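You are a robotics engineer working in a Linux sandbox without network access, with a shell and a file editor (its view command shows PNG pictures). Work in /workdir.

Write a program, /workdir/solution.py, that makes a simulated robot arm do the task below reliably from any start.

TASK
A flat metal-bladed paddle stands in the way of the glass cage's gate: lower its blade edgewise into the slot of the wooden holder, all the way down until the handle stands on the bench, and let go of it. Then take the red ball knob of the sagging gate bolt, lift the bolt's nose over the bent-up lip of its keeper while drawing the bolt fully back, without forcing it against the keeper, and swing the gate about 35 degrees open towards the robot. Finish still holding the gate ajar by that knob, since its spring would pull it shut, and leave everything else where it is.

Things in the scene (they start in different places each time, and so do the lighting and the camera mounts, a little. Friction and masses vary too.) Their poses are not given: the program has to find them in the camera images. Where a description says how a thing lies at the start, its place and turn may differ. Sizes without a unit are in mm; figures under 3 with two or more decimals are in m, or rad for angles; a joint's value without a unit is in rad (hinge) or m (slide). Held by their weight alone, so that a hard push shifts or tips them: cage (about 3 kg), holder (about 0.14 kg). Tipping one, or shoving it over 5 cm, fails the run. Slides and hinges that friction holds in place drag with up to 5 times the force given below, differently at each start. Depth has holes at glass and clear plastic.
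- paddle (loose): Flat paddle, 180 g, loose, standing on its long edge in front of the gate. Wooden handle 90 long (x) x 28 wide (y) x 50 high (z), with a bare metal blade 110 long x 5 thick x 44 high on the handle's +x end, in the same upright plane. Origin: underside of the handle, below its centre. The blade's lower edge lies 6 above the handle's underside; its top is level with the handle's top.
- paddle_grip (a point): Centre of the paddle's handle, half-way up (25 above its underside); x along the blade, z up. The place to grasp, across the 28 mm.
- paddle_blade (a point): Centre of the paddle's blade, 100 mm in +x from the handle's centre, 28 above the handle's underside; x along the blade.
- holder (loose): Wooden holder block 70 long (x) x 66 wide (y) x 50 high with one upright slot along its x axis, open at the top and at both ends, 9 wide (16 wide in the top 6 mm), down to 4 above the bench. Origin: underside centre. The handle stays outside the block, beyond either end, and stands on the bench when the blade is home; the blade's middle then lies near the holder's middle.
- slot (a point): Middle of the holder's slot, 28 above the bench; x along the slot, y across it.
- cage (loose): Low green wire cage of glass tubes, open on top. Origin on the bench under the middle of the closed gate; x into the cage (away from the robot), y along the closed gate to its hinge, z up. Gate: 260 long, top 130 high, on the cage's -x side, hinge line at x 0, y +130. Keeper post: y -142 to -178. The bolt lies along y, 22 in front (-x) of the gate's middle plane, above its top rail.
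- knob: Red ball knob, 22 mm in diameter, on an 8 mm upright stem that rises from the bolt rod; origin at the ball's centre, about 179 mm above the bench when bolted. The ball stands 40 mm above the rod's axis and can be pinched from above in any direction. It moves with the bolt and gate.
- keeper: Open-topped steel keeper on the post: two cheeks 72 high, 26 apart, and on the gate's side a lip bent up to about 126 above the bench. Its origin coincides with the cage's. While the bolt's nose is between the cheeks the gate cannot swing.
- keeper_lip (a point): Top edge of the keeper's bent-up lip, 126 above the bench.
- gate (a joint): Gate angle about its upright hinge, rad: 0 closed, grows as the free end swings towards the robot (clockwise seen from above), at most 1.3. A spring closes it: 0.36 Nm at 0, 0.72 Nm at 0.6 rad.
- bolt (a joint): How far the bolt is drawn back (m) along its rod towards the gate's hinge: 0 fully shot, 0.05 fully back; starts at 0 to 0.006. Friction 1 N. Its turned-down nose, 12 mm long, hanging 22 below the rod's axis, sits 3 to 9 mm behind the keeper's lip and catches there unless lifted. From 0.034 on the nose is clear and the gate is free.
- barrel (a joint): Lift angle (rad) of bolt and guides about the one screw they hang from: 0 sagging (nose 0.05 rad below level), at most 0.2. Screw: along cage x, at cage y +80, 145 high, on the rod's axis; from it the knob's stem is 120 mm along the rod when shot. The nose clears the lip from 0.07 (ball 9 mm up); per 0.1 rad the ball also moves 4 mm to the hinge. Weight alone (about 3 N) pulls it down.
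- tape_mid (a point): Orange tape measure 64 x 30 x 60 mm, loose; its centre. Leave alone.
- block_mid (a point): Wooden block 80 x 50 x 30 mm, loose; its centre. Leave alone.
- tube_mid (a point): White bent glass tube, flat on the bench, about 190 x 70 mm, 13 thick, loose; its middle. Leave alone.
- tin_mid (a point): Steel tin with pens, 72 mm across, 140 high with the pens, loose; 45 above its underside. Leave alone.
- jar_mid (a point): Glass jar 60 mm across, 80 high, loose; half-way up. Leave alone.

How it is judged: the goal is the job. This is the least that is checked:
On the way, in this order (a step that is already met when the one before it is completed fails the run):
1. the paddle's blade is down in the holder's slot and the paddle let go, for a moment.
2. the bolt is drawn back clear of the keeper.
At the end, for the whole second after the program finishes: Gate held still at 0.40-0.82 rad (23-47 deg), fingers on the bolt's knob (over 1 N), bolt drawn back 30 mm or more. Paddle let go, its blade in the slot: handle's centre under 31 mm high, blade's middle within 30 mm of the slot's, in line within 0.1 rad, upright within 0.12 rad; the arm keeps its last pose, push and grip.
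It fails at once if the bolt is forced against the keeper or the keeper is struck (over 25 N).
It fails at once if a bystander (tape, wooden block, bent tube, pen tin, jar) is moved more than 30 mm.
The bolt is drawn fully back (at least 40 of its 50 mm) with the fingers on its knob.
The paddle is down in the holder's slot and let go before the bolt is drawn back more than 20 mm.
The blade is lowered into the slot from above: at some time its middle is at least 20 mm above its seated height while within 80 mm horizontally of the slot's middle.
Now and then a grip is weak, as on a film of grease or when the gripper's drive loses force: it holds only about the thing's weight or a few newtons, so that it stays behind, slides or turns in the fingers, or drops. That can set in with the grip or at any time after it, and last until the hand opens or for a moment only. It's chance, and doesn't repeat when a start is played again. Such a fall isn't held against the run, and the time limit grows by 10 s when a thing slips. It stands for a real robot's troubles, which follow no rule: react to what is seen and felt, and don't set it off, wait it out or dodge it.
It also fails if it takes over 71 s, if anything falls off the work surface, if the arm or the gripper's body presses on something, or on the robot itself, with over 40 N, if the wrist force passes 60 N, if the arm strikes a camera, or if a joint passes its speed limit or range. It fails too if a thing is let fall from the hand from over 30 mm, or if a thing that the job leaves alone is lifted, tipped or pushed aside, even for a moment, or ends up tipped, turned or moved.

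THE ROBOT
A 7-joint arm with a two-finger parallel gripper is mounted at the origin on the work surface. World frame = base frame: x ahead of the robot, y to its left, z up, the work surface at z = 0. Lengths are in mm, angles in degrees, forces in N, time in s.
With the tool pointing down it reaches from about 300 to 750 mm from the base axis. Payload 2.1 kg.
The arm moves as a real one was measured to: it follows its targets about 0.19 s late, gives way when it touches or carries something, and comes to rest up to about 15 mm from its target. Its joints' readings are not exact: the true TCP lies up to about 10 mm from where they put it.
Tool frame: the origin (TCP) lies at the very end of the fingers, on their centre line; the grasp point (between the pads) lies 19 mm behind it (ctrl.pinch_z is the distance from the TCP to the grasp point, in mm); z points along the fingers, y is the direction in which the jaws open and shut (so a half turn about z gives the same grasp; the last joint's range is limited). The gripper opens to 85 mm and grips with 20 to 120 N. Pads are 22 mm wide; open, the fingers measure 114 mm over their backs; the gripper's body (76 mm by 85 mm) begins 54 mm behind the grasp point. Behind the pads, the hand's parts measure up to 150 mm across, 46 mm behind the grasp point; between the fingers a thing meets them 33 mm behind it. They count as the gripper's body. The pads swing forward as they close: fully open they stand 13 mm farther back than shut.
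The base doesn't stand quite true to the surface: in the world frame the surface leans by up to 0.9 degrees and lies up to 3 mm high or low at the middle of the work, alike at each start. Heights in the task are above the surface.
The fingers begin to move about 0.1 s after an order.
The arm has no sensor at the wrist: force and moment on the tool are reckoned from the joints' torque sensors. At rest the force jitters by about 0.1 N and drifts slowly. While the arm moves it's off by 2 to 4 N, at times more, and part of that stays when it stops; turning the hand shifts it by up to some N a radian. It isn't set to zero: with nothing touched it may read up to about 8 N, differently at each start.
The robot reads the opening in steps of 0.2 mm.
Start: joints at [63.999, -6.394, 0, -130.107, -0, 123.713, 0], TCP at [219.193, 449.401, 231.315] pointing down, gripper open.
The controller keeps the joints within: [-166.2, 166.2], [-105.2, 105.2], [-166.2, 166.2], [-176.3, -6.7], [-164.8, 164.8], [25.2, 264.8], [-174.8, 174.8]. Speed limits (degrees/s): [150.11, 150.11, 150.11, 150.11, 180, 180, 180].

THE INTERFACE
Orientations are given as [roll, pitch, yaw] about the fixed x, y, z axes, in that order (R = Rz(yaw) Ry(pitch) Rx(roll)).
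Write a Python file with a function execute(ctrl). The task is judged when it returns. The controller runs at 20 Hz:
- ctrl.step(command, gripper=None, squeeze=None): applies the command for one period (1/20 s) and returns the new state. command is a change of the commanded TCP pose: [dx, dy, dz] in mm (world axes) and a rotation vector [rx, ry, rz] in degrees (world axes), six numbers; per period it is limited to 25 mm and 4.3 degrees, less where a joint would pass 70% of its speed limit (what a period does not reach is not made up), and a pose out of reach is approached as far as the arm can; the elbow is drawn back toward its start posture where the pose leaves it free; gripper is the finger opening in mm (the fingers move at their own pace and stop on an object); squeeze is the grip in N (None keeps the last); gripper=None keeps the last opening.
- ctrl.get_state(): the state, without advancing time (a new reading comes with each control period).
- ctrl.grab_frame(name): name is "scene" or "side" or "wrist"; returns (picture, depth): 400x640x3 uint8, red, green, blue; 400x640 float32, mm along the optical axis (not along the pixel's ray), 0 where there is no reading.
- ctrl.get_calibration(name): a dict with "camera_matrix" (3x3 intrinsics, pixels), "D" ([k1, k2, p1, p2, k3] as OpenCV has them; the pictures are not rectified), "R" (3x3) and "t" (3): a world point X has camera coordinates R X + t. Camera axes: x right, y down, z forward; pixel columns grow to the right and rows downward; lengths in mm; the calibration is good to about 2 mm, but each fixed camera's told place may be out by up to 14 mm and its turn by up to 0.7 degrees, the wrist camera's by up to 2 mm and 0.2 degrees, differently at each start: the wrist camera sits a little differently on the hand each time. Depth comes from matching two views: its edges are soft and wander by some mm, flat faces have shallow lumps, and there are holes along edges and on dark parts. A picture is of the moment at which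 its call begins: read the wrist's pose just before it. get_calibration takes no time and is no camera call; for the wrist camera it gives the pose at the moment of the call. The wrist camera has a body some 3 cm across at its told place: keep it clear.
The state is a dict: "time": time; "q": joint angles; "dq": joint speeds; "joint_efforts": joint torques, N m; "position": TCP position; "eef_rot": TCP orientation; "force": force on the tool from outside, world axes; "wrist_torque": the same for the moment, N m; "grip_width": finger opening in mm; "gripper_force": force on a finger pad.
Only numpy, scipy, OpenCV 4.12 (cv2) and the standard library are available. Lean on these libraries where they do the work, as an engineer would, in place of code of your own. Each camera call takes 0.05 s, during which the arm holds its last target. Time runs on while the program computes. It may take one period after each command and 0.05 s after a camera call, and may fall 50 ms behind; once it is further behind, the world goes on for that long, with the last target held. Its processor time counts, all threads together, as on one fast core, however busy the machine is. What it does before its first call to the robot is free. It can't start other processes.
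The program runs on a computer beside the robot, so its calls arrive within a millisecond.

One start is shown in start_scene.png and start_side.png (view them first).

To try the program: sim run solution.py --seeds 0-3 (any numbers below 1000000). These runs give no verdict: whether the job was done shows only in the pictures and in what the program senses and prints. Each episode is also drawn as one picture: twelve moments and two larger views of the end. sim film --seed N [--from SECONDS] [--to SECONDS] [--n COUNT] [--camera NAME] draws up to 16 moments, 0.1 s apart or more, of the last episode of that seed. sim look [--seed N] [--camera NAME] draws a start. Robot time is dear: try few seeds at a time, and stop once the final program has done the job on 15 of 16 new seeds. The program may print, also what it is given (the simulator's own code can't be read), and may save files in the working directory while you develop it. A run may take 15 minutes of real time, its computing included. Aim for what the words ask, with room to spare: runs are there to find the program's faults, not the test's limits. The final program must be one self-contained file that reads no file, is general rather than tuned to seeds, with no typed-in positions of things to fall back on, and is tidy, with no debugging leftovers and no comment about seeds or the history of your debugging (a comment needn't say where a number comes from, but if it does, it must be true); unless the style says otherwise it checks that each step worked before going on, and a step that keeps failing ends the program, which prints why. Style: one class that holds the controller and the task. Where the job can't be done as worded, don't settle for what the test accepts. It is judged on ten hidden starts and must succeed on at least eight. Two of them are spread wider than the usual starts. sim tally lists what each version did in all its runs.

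View /workdir/start_scene.png

View /workdir/start_side.png

```bash
cd /workdir; ls -la; sim --help; sim run --help; sim look --help; sim film --help; nproc; python3 -c "import cv2, scipy, numpy; print(cv2.__version__, scipy.__version__, numpy.__version__)"; python3 -c "import matplotlib"
```

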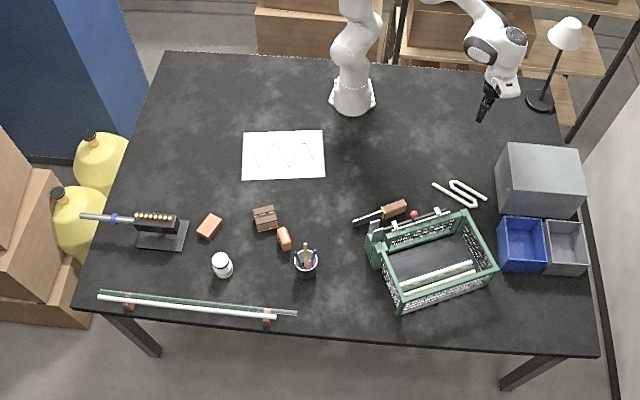

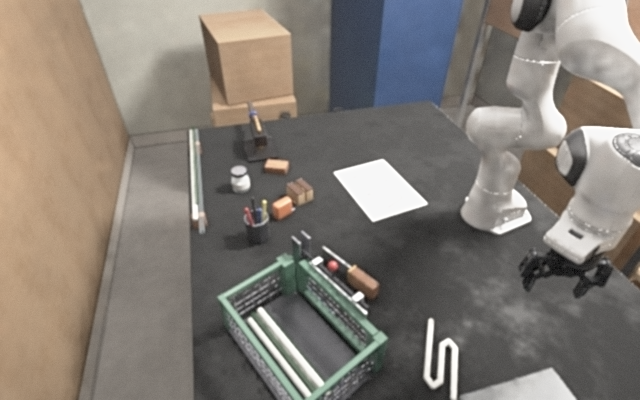

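```text
total 736
drwxr-xr-x  3 agent agent   4096 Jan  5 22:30 .
drwxr-xr-x 23 root  root    4096 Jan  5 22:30 ..
drwxr-xr-x  2 agent agent   4096 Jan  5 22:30 pics
-rw-r--r--  1 agent agent 393176 Jan  1  1970 start_scene.png
-rw-r--r--  1 agent agent 346197 Jan  1  1970 start_side.png
usage: sim [-h] {run,look,film,tally} ...

positional arguments:
  {run,look,film,tally}

options:
  -h, --help            show this help message and exit
usage: sim run [-h] [--seeds SEEDS] [--film] program

positional arguments:
  program

options:
  -h, --help     show this help message and exit
  --seeds SEEDS
  --film
usage: sim look [-h] [--seed SEED] [--camera CAMERA]

options:
  -h, --help       show this help message and exit
  --seed SEED
  --camera CAMERA
usage: sim film [-h] [--seed SEED] [--from START] [--to STOP] [--n N]
                [--camera CAMERA]

options:
  -h, --help       show this help message and exit
  --seed SEED
  --from START
  --to STOP
  --n N
  --camera CAMERA
4
4.12.0 1.16.1 2.3.5
Traceback (most recent call last):
  File "<string>", line 1, in <module>
    import matplotlib
ModuleNotFoundError: No module named 'matplotlib'
```

```bash
cd /workdir; for s in 1 2 3 4 5 6; do sim look --seed $s --camera scene; done; sim look --seed 1 --camera wrist; ls pics; sim tally
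```

```text
picture: /workdir/pics/look_1.png
picture: /workdir/pics/look_2.png
picture: /workdir/pics/look_3.png
picture: /workdir/pics/look_4.png
picture: /workdir/pics/look_5.png
picture: /workdir/pics/look_6.png
picture: /workdir/pics/look_7.png
look_1.png
look_2.png
look_3.png
look_4.png
look_5.png
look_6.png
look_7.png
no runs yet
```

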